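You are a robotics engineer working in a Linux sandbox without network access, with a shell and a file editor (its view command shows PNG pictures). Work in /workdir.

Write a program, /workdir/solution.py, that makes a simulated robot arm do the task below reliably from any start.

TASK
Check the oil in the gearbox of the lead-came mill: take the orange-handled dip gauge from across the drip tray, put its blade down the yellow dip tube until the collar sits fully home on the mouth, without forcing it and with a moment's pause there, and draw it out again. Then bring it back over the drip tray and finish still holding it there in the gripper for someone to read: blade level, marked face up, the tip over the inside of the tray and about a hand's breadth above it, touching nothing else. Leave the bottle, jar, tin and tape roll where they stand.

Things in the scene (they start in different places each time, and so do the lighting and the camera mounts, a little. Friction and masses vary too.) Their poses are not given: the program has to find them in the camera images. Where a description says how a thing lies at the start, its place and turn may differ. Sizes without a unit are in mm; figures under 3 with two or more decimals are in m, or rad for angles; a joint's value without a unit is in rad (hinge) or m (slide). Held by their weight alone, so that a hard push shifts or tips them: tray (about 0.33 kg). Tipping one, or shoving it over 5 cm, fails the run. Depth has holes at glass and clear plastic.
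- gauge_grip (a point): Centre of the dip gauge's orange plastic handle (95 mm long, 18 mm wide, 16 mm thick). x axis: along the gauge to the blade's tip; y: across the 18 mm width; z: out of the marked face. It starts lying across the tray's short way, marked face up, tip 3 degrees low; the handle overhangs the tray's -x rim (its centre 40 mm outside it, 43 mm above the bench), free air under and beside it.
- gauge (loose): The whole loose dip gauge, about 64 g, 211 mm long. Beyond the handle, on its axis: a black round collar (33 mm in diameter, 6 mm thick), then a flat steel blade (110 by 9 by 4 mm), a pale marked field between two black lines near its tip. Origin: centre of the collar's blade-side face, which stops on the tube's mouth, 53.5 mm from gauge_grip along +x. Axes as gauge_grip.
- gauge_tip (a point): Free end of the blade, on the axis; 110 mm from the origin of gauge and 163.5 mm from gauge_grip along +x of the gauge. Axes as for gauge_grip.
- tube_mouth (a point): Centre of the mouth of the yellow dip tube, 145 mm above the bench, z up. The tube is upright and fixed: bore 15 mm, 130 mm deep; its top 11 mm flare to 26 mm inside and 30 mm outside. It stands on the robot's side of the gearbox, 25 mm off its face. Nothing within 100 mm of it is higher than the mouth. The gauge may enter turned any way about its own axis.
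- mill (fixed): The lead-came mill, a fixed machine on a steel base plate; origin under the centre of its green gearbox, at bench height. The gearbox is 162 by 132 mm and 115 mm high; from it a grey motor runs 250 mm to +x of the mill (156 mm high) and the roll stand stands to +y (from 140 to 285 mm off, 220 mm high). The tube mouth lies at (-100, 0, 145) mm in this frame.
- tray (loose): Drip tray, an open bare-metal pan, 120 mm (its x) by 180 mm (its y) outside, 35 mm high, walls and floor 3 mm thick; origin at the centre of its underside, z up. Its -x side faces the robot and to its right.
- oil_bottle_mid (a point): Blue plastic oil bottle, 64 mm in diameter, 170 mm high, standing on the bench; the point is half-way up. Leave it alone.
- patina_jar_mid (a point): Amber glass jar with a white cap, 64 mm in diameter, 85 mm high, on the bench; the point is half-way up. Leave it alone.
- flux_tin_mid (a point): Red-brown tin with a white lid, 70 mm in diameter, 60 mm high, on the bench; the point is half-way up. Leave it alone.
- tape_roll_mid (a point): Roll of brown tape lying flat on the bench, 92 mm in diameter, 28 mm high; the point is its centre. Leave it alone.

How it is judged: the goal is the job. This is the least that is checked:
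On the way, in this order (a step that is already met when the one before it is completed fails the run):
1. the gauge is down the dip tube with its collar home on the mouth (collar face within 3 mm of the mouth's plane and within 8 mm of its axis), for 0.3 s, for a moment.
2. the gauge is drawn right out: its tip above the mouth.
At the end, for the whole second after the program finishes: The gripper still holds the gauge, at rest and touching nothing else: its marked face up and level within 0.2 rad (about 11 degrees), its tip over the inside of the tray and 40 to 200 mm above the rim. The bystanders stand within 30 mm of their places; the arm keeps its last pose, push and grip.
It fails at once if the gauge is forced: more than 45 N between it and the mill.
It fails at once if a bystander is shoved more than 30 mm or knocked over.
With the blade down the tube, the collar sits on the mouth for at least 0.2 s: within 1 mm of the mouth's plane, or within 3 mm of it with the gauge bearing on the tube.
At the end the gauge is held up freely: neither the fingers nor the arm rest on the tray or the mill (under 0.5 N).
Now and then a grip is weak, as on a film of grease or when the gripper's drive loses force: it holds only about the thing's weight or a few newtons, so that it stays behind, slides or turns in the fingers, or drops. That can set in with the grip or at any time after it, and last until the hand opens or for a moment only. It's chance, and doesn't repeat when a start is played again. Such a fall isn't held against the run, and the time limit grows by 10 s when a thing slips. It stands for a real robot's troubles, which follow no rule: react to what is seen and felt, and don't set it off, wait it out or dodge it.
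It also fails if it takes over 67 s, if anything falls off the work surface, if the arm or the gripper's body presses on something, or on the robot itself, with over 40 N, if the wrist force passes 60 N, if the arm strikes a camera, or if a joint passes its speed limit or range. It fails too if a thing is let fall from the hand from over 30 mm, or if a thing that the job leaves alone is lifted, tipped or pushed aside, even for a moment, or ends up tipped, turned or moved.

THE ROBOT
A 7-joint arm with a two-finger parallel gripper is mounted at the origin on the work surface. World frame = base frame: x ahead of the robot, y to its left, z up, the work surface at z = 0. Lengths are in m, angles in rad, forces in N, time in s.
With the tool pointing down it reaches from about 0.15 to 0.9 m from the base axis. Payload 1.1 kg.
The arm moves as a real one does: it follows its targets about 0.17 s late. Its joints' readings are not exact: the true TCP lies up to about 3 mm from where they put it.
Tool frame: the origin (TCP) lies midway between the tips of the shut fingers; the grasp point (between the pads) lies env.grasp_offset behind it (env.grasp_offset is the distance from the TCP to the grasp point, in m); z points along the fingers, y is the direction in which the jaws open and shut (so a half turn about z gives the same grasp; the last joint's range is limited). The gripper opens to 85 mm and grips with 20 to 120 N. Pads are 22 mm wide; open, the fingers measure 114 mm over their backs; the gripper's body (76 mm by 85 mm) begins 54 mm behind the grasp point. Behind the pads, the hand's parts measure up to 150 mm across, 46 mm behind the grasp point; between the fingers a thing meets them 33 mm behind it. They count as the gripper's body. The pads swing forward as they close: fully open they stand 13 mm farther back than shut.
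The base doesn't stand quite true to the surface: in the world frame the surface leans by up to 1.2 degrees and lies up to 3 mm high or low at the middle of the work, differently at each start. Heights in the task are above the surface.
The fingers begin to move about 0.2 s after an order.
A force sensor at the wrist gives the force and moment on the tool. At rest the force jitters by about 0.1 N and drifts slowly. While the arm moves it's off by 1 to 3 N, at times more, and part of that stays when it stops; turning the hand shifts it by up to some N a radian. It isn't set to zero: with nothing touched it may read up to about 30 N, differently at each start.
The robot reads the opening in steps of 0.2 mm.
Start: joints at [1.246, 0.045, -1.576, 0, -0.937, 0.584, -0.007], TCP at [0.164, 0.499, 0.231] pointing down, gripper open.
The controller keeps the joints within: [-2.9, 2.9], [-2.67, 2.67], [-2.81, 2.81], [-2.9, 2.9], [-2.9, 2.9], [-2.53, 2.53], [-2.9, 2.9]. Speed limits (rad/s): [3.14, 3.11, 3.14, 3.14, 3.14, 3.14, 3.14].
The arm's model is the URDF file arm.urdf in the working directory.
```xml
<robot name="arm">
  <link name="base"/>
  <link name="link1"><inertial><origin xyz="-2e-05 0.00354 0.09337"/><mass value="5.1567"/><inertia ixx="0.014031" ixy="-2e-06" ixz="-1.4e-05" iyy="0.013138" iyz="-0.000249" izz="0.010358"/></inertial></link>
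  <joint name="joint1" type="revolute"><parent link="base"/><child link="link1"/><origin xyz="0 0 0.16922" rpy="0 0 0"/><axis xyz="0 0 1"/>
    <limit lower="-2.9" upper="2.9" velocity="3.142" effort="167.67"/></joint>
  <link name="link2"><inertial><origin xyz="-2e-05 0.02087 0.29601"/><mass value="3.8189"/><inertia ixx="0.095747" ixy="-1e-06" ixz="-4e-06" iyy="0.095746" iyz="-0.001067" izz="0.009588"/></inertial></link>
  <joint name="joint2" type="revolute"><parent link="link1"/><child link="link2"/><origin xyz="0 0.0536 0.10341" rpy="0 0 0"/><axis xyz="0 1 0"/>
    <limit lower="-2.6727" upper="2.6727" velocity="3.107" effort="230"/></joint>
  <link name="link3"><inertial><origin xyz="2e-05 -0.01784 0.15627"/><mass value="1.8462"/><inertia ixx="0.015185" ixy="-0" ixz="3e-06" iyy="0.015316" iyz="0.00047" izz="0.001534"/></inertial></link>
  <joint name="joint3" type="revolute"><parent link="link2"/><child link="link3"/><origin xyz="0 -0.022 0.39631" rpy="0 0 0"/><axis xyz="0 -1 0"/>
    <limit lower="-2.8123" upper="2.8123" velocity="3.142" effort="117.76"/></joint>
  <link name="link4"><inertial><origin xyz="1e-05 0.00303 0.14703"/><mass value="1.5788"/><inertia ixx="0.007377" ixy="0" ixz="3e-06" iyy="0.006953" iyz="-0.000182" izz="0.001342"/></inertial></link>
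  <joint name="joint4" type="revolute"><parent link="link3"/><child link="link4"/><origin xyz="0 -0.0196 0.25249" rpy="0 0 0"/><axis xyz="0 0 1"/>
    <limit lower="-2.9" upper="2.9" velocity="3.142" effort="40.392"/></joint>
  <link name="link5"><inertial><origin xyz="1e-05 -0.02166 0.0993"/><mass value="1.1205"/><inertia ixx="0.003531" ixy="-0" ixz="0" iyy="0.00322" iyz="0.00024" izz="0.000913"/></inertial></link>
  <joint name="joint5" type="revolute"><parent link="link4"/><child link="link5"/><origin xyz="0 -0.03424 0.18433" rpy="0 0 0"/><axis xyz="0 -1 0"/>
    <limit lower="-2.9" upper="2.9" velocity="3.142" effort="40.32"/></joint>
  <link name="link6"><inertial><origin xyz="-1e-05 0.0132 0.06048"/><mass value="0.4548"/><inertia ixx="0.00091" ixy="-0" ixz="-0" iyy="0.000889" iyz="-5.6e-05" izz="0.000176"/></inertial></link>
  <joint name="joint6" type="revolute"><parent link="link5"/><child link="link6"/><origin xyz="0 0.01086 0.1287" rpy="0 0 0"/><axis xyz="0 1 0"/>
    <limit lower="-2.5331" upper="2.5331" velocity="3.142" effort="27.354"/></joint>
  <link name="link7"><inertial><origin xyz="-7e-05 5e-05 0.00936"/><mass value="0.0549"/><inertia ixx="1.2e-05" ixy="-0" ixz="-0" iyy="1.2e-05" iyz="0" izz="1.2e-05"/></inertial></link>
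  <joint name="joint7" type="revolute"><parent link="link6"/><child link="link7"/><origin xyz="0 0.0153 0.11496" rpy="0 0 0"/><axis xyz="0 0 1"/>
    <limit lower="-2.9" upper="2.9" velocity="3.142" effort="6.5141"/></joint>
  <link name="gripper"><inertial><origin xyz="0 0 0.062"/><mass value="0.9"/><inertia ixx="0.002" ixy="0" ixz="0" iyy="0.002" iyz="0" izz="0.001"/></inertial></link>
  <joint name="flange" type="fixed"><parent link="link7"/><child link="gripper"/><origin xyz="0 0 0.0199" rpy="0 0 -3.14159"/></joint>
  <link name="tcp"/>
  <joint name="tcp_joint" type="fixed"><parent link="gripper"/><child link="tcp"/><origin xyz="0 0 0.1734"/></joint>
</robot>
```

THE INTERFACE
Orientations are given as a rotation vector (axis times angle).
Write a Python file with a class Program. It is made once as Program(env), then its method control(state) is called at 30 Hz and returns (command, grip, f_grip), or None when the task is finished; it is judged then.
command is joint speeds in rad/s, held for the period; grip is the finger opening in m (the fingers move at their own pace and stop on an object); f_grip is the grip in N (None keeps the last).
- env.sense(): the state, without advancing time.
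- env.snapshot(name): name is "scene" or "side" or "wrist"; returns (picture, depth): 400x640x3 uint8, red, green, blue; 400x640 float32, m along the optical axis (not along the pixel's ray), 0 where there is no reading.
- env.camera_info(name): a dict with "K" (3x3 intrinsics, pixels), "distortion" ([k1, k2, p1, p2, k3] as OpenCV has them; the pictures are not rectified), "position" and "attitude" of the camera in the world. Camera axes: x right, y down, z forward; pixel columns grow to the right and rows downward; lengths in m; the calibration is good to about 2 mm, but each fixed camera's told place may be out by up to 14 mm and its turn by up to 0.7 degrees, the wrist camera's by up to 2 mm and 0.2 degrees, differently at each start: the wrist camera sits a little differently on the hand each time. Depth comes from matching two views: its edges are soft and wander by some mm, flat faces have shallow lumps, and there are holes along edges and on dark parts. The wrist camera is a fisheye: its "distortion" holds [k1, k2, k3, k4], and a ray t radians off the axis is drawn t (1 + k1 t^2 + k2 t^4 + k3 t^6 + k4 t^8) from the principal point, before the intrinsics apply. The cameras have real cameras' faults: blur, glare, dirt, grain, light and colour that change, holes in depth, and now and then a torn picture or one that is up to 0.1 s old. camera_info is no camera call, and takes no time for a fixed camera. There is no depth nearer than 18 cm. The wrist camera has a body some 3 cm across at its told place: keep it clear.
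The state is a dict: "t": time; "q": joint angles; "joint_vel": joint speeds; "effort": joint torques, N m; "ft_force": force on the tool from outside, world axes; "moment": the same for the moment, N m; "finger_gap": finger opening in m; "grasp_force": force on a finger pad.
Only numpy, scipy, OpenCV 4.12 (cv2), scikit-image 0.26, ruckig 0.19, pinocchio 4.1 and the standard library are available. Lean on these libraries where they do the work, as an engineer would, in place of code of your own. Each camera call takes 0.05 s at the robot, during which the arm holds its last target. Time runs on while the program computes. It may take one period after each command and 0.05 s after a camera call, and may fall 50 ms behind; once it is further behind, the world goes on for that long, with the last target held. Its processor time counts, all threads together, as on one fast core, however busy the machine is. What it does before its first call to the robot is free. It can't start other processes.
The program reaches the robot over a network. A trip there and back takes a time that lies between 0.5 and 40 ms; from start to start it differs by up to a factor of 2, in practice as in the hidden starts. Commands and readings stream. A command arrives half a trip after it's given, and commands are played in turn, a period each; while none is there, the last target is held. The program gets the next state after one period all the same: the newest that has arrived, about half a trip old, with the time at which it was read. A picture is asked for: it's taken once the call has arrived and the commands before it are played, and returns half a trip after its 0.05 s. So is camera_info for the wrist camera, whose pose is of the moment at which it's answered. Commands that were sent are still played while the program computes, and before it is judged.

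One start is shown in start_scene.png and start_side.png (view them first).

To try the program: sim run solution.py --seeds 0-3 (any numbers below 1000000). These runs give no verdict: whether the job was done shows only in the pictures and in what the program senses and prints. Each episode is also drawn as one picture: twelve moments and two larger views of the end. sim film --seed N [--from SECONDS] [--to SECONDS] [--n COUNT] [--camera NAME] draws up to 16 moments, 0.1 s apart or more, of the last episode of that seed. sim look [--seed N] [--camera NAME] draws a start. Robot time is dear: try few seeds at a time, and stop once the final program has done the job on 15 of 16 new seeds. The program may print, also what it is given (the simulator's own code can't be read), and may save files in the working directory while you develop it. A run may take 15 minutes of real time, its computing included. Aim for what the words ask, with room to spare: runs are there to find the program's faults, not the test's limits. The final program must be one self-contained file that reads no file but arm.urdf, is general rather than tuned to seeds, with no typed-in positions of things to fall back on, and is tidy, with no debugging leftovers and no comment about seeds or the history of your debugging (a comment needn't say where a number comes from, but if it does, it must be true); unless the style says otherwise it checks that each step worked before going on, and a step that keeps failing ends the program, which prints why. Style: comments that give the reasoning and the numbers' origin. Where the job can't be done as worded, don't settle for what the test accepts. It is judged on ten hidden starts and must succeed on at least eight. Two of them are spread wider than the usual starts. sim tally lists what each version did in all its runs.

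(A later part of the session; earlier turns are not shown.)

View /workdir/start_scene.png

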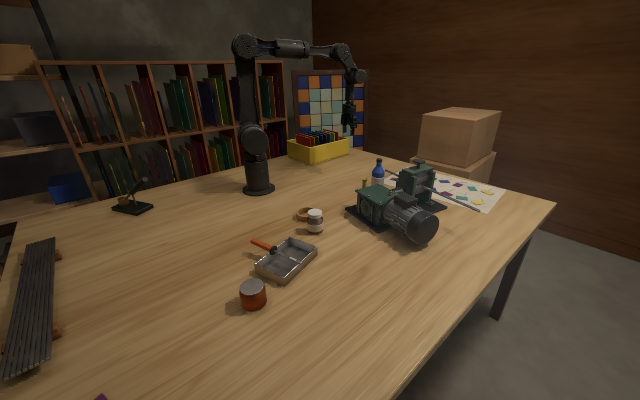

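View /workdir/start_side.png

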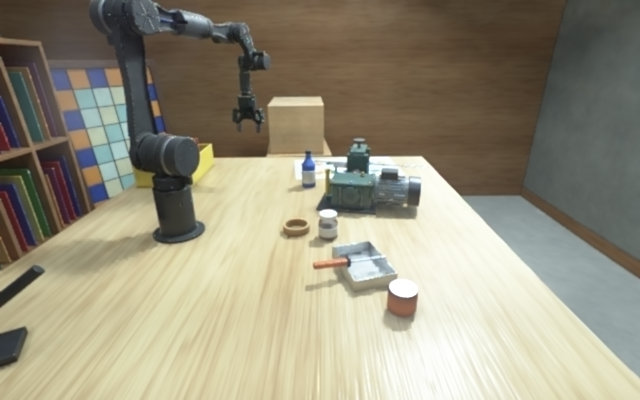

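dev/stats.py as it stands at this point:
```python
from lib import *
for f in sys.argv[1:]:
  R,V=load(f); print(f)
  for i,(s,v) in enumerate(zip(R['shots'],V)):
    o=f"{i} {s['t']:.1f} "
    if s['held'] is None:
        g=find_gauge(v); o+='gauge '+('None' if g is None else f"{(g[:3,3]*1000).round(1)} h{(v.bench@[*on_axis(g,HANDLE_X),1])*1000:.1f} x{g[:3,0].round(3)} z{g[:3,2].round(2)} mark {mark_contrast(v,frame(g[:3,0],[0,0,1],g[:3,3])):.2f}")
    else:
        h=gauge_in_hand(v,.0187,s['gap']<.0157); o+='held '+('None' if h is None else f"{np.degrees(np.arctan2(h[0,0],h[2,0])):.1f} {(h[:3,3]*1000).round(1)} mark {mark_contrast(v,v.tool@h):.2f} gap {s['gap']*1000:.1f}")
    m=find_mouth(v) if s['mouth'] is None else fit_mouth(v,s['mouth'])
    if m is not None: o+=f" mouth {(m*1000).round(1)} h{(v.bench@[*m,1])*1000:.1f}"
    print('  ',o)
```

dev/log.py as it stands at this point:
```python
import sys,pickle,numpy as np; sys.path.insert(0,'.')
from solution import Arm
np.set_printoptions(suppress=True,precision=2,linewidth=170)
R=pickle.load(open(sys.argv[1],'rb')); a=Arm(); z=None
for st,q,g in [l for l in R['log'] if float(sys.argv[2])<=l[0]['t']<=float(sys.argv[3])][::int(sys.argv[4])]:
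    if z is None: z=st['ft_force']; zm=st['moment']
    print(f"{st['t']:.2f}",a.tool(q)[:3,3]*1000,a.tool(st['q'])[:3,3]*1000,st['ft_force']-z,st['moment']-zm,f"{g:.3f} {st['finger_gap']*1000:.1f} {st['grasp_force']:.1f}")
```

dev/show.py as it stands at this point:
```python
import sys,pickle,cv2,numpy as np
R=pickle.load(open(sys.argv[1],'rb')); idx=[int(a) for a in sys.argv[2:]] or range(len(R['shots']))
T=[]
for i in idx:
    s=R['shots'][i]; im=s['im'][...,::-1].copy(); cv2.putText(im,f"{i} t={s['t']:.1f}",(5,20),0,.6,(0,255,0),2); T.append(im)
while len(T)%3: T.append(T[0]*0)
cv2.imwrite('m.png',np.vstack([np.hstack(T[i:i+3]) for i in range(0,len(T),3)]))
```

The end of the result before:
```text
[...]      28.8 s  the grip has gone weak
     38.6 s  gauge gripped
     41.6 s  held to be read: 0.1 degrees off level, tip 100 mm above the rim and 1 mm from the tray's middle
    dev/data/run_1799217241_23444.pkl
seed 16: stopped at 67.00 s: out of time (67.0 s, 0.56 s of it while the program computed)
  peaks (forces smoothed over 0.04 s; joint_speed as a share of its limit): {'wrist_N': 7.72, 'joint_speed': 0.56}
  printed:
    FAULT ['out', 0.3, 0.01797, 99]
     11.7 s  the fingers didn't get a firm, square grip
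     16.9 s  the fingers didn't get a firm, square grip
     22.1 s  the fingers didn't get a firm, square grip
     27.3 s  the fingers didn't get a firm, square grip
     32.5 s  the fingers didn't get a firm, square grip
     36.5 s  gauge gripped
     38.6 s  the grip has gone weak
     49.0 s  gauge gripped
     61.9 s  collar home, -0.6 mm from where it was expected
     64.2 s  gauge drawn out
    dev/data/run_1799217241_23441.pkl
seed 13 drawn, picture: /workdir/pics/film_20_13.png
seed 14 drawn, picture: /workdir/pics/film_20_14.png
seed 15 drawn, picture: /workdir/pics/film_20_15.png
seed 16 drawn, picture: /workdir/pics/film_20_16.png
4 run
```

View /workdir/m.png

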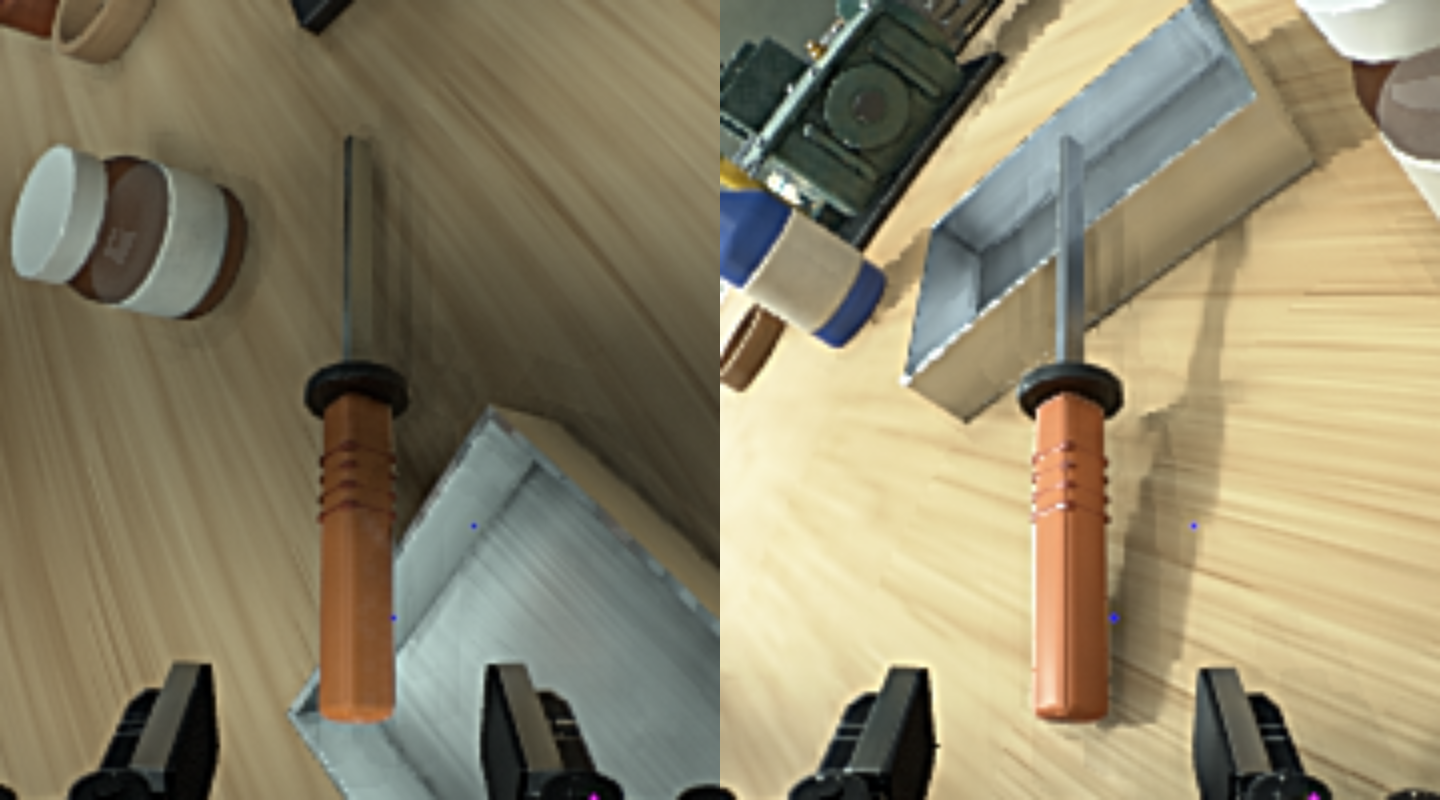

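```bash
cd /workdir; f=dev/data/run_1799217241_23441.pkl; python dev/stats.py $f | head -12; python dev/log.py $f 7.6 11 3 | cut -c1-140;  python dev/log.py $f 35 36.6 3 | cut -c1-140; python dev/log.py dev/data/run_1799217241_23438.pkl 7.8 9.3 2; python dev/show.py $f 2 3 4
```

View /workdir/m.png

```text
dev/data/run_1799217241_23441.pkl
   0 0.1 gauge None mouth [508.9  44.7 145.6] h144.1
   1 2.3 gauge [ 470.  -200.2   44.2] h44.0 x[ 0.754  0.654 -0.061] z[ 0.66 -0.74  0.12] mark 0.35 mouth [508.   50.1 145.7] h144.0
   2 4.0 gauge [ 473.6 -198.7   45.4] h44.0 x[ 0.757  0.651 -0.062] z[ 0.65 -0.76  0.02] mark 0.41 mouth [510.6  49.8 148.4] h145.1
   3 7.2 gauge [ 472.1 -202.3   47.6] h44.8 x[ 0.758  0.65  -0.056] z[0.05 0.02 1.  ] mark 0.43 mouth [511.8  47.4 149.2] h145.4
   4 12.4 gauge [ 472.5 -202.1   47.7] h44.9 x[ 0.754  0.654 -0.056] z[0.03 0.05 1.  ] mark 0.47 mouth [510.7  47.2 149.2] h145.4
   5 17.6 gauge [ 472.7 -202.    47.8] h44.9 x[ 0.751  0.658 -0.055] z[0.04 0.04 1.  ] mark 0.53 mouth [510.4  47.2 149.1] h145.2
   6 22.8 gauge [ 473.4 -201.9   47.5] h44.9 x[ 0.749  0.66  -0.058] z[0.03 0.06 1.  ] mark 0.50 mouth [511.5  47.2 148.7] h144.9
   7 28.0 gauge [ 473.4 -201.7   47.6] h44.8 x[ 0.742  0.667 -0.057] z[0.06 0.02 1.  ] mark 0.48 mouth [511.6  47.3 149. ] h145.2
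   8 33.6 gauge [ 474.3 -202.1   47.7] h44.8 x[ 0.736  0.675 -0.056] z[0.07 0.01 1.  ] mark 0.38 mouth [511.   47.1 149.5] h145.6
   9 37.8 held 50.2 [51.5 -0.7 26. ] mark 0.65 gap 16.7 mouth [510.2  47.  148.6] h145.3
   10 39.0 held None mouth [510.2  47.4 149. ] h145.6
7.62 [ 424.58 -253.57   71.12] [ 415.78 -276.88   97.92] [0. 0. 0.] [0. 0. 0.] 0.050 50.1 0.0
7.72 [ 427.72 -246.09   61.61] [ 420.12 -265.69   84.97] [ 1.63  0.35 -1.16] [ 0.01 -0.    0.  ] 0.050 50.1 0.0
7.82 [ 428.58 -244.03   58.98] [ 424.2  -254.23   71.94] [ 0.27  1.11 -2.06] [-0.01  0.01  0.01] 0.050 50.1 0.0
7.92 [ 428.61 -243.96   58.9 ] [ 426.82 -246.78   63.45] [ 1.15  1.34 -1.73] [ 0.   -0.    0.01] 0.050 50.1 0.0
8.02 [ 428.92 -243.23   58.03] [ 428.15 -244.63   60.31] [ 0.42  0.96 -0.96] [-0.    0.01 -0.  ] 0.050 50.1 0.0
8.12 [ 429.72 -241.37   55.78] [ 428.92 -244.75   59.56] [ 0.44  1.06 -1.08] [0.01 0.01 0.  ] 0.050 50.1 0.0
8.22 [ 430.98 -238.42   52.25] [ 429.56 -244.2    58.49] [ 0.56  0.78 -0.45] [0.01 0.01 0.  ] 0.050 50.1 0.0
8.32 [ 432.51 -234.83   47.94] [ 430.34 -242.17   56.05] [ 0.09  1.28 -0.6 ] [0.02 0.01 0.01] 0.050 50.1 0.0
8.42 [ 434.04 -231.23   43.62] [ 431.51 -239.03   52.45] [-0.04  0.76 -0.62] [0.01 0.02 0.01] 0.050 50.1 0.0
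8.52 [ 435.32 -228.25   40.04] [ 432.91 -235.3    48.21] [ 0.43  1.03 -0.96] [0.01 0.01 0.01] 0.050 50.1 0.0
8.62 [ 436.14 -226.33   37.74] [ 434.3  -231.66   44.07] [ 0.4   1.5  -0.36] [ 0.01  0.01 -0.  ] 0.050 50.1 0.0
8.72 [ 436.46 -225.56   36.82] [ 435.46 -228.72   40.7 ] [ 0.87  1.13 -1.1 ] [ 0.   -0.    0.01] 0.050 50.1 0.0
8.82 [ 436.49 -225.49   36.73] [ 436.23 -226.93   38.52] [ 0.85  1.4  -0.88] [ 0.02 -0.    0.01] 0.050 50.1 0.0
8.92 [ 436.49 -225.49   36.73] [ 436.6  -226.25   37.55] [ 0.56  1.11 -0.85] [ 0.   -0.    0.01] 0.050 50.1 0.0
9.02 [ 436.49 -225.49   36.73] [ 436.79 -226.22   37.33] [ 0.64  1.36 -0.61] [-0.  0. -0.] 0.000 50.1 0.0
9.12 [ 436.49 -225.49   36.73] [ 436.83 -226.23   37.29] [ 0.6   1.21 -0.82] [ 0.01 -0.    0.  ] 0.000 50.1 0.0
9.22 [ 436.49 -225.49   36.73] [ 436.84 -226.22   37.26] [ 0.56  1.34 -0.89] [0.01 0.   0.01] 0.000 43.0 0.0
9.32 [ 436.49 -225.49   36.73] [ 436.82 -226.15   37.23] [ 0.49  1.35 -0.86] [0.01 0.   0.  ] 0.000 28.0 0.0
9.42 [ 436.49 -225.49   36.73] [ 436.89 -226.14   37.27] [ 0.55  1.19 -0.18] [ 0.06 -0.02  0.01] 0.000 21.4 19.7
9.52 [ 436.49 -225.49   36.73] [ 436.86 -226.1    37.26] [ 0.32  1.03 -0.27] [ 0.06 -0.02  0.01] 0.000 21.4 19.7
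9.62 [ 436.49 -225.49   36.73] [ 436.85 -226.16   37.27] [ 0.18  1.07 -0.15] [ 0.07 -0.02  0.02] 0.000 21.4 19.7
9.72 [ 436.49 -225.49   36.73] [ 436.93 -226.06   37.27] [ 0.28  1.08 -0.22] [ 0.06 -0.02 -0.  ] 0.000 21.4 19.7
9.82 [ 436.49 -225.49   36.73] [ 437.06 -226.02   37.33] [0.4  0.94 0.83] [ 0.16 -0.08  0.01] 0.000 19.0 77.8
9.92 [ 436.49 -225.49   36.73] [ 437.07 -225.99   37.35] [0.25 0.96 0.85] [ 0.16 -0.07  0.02] 0.000 19.0 77.8
10.02 [ 436.49 -225.49   36.73] [ 437.04 -226.01   37.33] [0.17 0.92 0.86] [ 0.16 -0.08  0.02] 0.000 19.0 77.8
10.12 [ 436.49 -225.49   36.73] [ 437.05 -225.97   37.35] [0.09 0.94 0.75] [ 0.16 -0.08  0.01] 0.041 19.0 77.8
10.22 [ 436.49 -225.49   36.73] [ 437.07 -226.     37.35] [0.29 0.92 0.71] [ 0.15 -0.07  0.01] 0.041 19.0 77.8
10.32 [ 436.49 -225.49   36.73] [ 437.02 -225.98   37.29] [0.34 0.96 1.08] [ 0.19 -0.12  0.  ] 0.041 19.0 77.8
10.42 [ 436.49 -225.49   36.73] [ 436.91 -225.82   37.05] [ 0.35  1.24 -0.78] [ 0.01 -0.    0.01] 0.041 31.2 0.0
10.52 [ 436.49 -225.49   36.73] [ 436.84 -225.67   36.96] [ 0.5   1.4  -0.77] [0.02 0.   0.  ] 0.041 40.9 0.0
10.62 [ 436.49 -225.49   36.73] [ 436.83 -225.68   36.92] [ 0.41  1.27 -0.73] [ 0.02 -0.    0.01] 0.041 41.1 0.0
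10.72 [ 436.48 -225.52   36.77] [ 436.83 -225.7    36.96] [ 0.65  1.4  -0.63] [0.02 0.   0.01] 0.041 41.1 0.0
10.82 [ 435.89 -226.91   38.44] [ 436.85 -225.7    36.96] [ 0.53  1.29 -0.66] [0.02 0.   0.01] 0.041 41.1 0.0
10.92 [ 433.8  -231.81   44.32] [ 436.85 -225.7    36.93] [ 0.56  1.28 -0.65] [0.01 0.   0.01] 0.041 41.1 0.0
35.02 [ 431.57 -241.32   37.6 ] [ 428.29 -245.     44.45] [0. 0. 0.] [0. 0. 0.] 0.050 50.1 0.0
35.12 [ 432.12 -240.82   36.61] [ 430.26 -243.01   40.76] [-0.04  0.88  0.11] [-0.   -0.01  0.  ] 0.050 50.1 0.0
35.23 [ 432.17 -240.78   36.52] [ 431.59 -241.82   38.43] [-0.38  0.98  0.22] [ 0.02 -0.    0.02] 0.050 50.1 0.0
35.33 [ 432.17 -240.78   36.52] [ 432.17 -241.4    37.41] [-0.1   0.52 -0.07] [ 0. -0.  0.] 0.050 50.1 0.0
35.42 [ 432.17 -240.78   36.52] [ 432.39 -241.44   37.18] [-0.15  0.42  0.11] [-0.   -0.02 -0.  ] 0.000 50.1 0.0
35.52 [ 432.17 -240.78   36.52] [ 432.47 -241.55   37.17] [-0.16  0.29  0.34] [ 0.   -0.01  0.01] 0.000 50.1 0.0
35.62 [ 432.17 -240.78   36.52] [ 432.49 -241.53   37.18] [-0.14  0.42  0.1 ] [ 0.   -0.01  0.01] 0.000 43.0 0.0
35.73 [ 432.17 -240.78   36.52] [ 432.47 -241.49   37.14] [-0.02  0.46  0.25] [ 0.01  0.   -0.  ] 0.000 28.0 0.0
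35.83 [ 432.17 -240.78   36.52] [ 432.55 -241.57   37.15] [-0.08  0.21  0.78] [ 0.01 -0.07 -0.04] 0.000 17.5 25.9
35.92 [ 432.17 -240.78   36.52] [ 432.61 -241.49   37.08] [-0.33  0.25  1.32] [ 0.07 -0.09 -0.01] 0.000 17.5 25.9
36.02 [ 432.17 -240.78   36.52] [ 432.63 -241.46   37.08] [-0.35  0.25  1.46] [ 0.08 -0.11 -0.01] 0.000 17.5 25.9
36.12 [ 432.17 -240.78   36.52] [ 432.61 -241.45   37.06] [-0.36  0.26  1.56] [ 0.09 -0.1  -0.01] 0.000 17.5 25.9
36.23 [ 432.17 -240.78   36.52] [ 432.69 -241.41   37.09] [-0.5   0.49  2.37] [ 0.21 -0.16  0.06] 0.000 16.7 79.7
36.33 [ 432.17 -240.78   36.52] [ 432.71 -241.42   37.13] [-0.45  0.6   2.28] [ 0.2  -0.16  0.06] 0.000 16.7 79.7
36.42 [ 432.17 -240.78   36.52] [ 432.72 -241.44   37.13] [-0.47  0.48  2.18] [ 0.2  -0.16  0.06] 0.000 16.7 79.7
36.52 [ 432.17 -240.77   36.57] [ 432.69 -241.42   37.1 ] [-0.51  0.42  2.12] [ 0.21 -0.16  0.06] 0.000 16.7 79.7
7.83 [ 539.75 -241.08   38.1 ] [ 538.08 -242.8    41.2 ] [0. 0. 0.] [0. 0. 0.] 0.050 50.1 0.0
7.89 [ 539.76 -241.08   38.09] [ 539.   -242.09   39.87] [-0.07 -0.32 -0.12] [0.01 0.   0.01] 0.050 50.1 0.0
7.96 [ 539.76 -241.08   38.09] [ 539.57 -241.72   39.15] [-0.23 -0.56  0.23] [ 0. -0.  0.] 0.050 50.1 0.0
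8.03 [ 539.76 -241.08   38.09] [ 539.85 -241.65   38.84] [-0.23 -0.44  0.07] [ 0.01 -0.    0.  ] 0.000 50.1 0.0
8.09 [ 539.76 -241.08   38.09] [ 539.97 -241.65   38.77] [-0.3  -0.54  0.06] [ 0.01 -0.01 -0.  ] 0.000 50.1 0.0
8.16 [ 539.76 -241.08   38.09] [ 540.05 -241.72   38.81] [-0.32 -0.55  0.11] [0.   0.01 0.01] 0.000 50.1 0.0
8.22 [ 539.76 -241.08   38.09] [ 540.07 -241.78   38.79] [-0.31 -0.59  0.16] [ 0.01 -0.    0.01] 0.000 50.1 0.0
8.29 [ 539.76 -241.08   38.09] [ 540.09 -241.77   38.81] [-0.11 -0.4   0.04] [0.01 0.01 0.01] 0.000 43.0 0.0
8.36 [ 539.76 -241.08   38.09] [ 540.11 -241.75   38.82] [-0.24 -0.41  0.  ] [ 0.01 -0.    0.  ] 0.000 33.0 0.0
8.43 [ 539.76 -241.08   38.09] [ 540.13 -241.75   38.81] [-0.12 -0.57 -0.17] [ 0.01 -0.02  0.01] 0.000 22.9 0.1
8.49 [ 539.76 -241.08   38.09] [ 540.24 -241.77   38.89] [-0.21 -0.58  1.17] [ 0.06 -0.09 -0.  ] 0.000 21.0 19.5
8.56 [ 539.76 -241.08   38.09] [ 540.21 -241.74   38.85] [-0.23 -0.57  1.01] [ 0.04 -0.08  0.  ] 0.000 21.0 19.5
8.62 [ 539.76 -241.08   38.09] [ 540.23 -241.73   38.86] [-0.42 -0.65  0.97] [ 0.05 -0.09 -0.  ] 0.000 21.0 19.5
8.69 [ 539.76 -241.08   38.09] [ 540.24 -241.72   38.86] [-0.3  -0.55  0.97] [ 0.05 -0.07 -0.01] 0.000 21.0 19.5
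8.76 [ 539.76 -241.08   38.09] [ 540.19 -241.68   38.77] [-0.5  -0.8   1.52] [ 0.08 -0.13  0.01] 0.000 21.0 19.6
8.82 [ 539.76 -241.08   38.09] [ 540.28 -241.67   38.8 ] [ 0.12 -0.8   3.82] [ 0.26 -0.49 -0.04] 0.000 18.2 77.4
8.89 [ 539.76 -241.08   38.09] [ 540.47 -241.66   38.93] [-1.15 -0.88  3.68] [ 0.24 -0.34  0.01] 0.000 18.0 77.8
8.96 [ 539.76 -241.08   38.09] [ 540.45 -241.63   38.92] [-1.04 -0.8   3.64] [ 0.23 -0.34  0.01] 0.000 18.0 77.8
9.03 [ 539.76 -241.08   38.09] [ 540.46 -241.63   38.93] [-0.98 -0.77  3.67] [ 0.23 -0.33  0.03] 0.000 18.0 77.8
9.09 [ 539.76 -241.08   38.09] [ 540.48 -241.66   38.93] [-0.86 -0.73  3.51] [ 0.24 -0.34  0.02] 0.000 18.0 77.8
9.16 [ 539.76 -241.08   38.09] [ 540.48 -241.64   38.93] [-0.86 -0.7   3.51] [ 0.23 -0.35  0.02] 0.000 18.0 77.8
9.22 [ 539.76 -241.08   38.46] [ 540.48 -241.65   38.94] [-0.89 -0.67  3.58] [ 0.23 -0.34  0.01] 0.000 18.0 77.8
9.29 [ 539.78 -241.09   40.63] [ 540.48 -241.65   38.94] [-0.86 -0.64  3.53] [ 0.23 -0.34  0.01] 0.000 18.0 77.8
```

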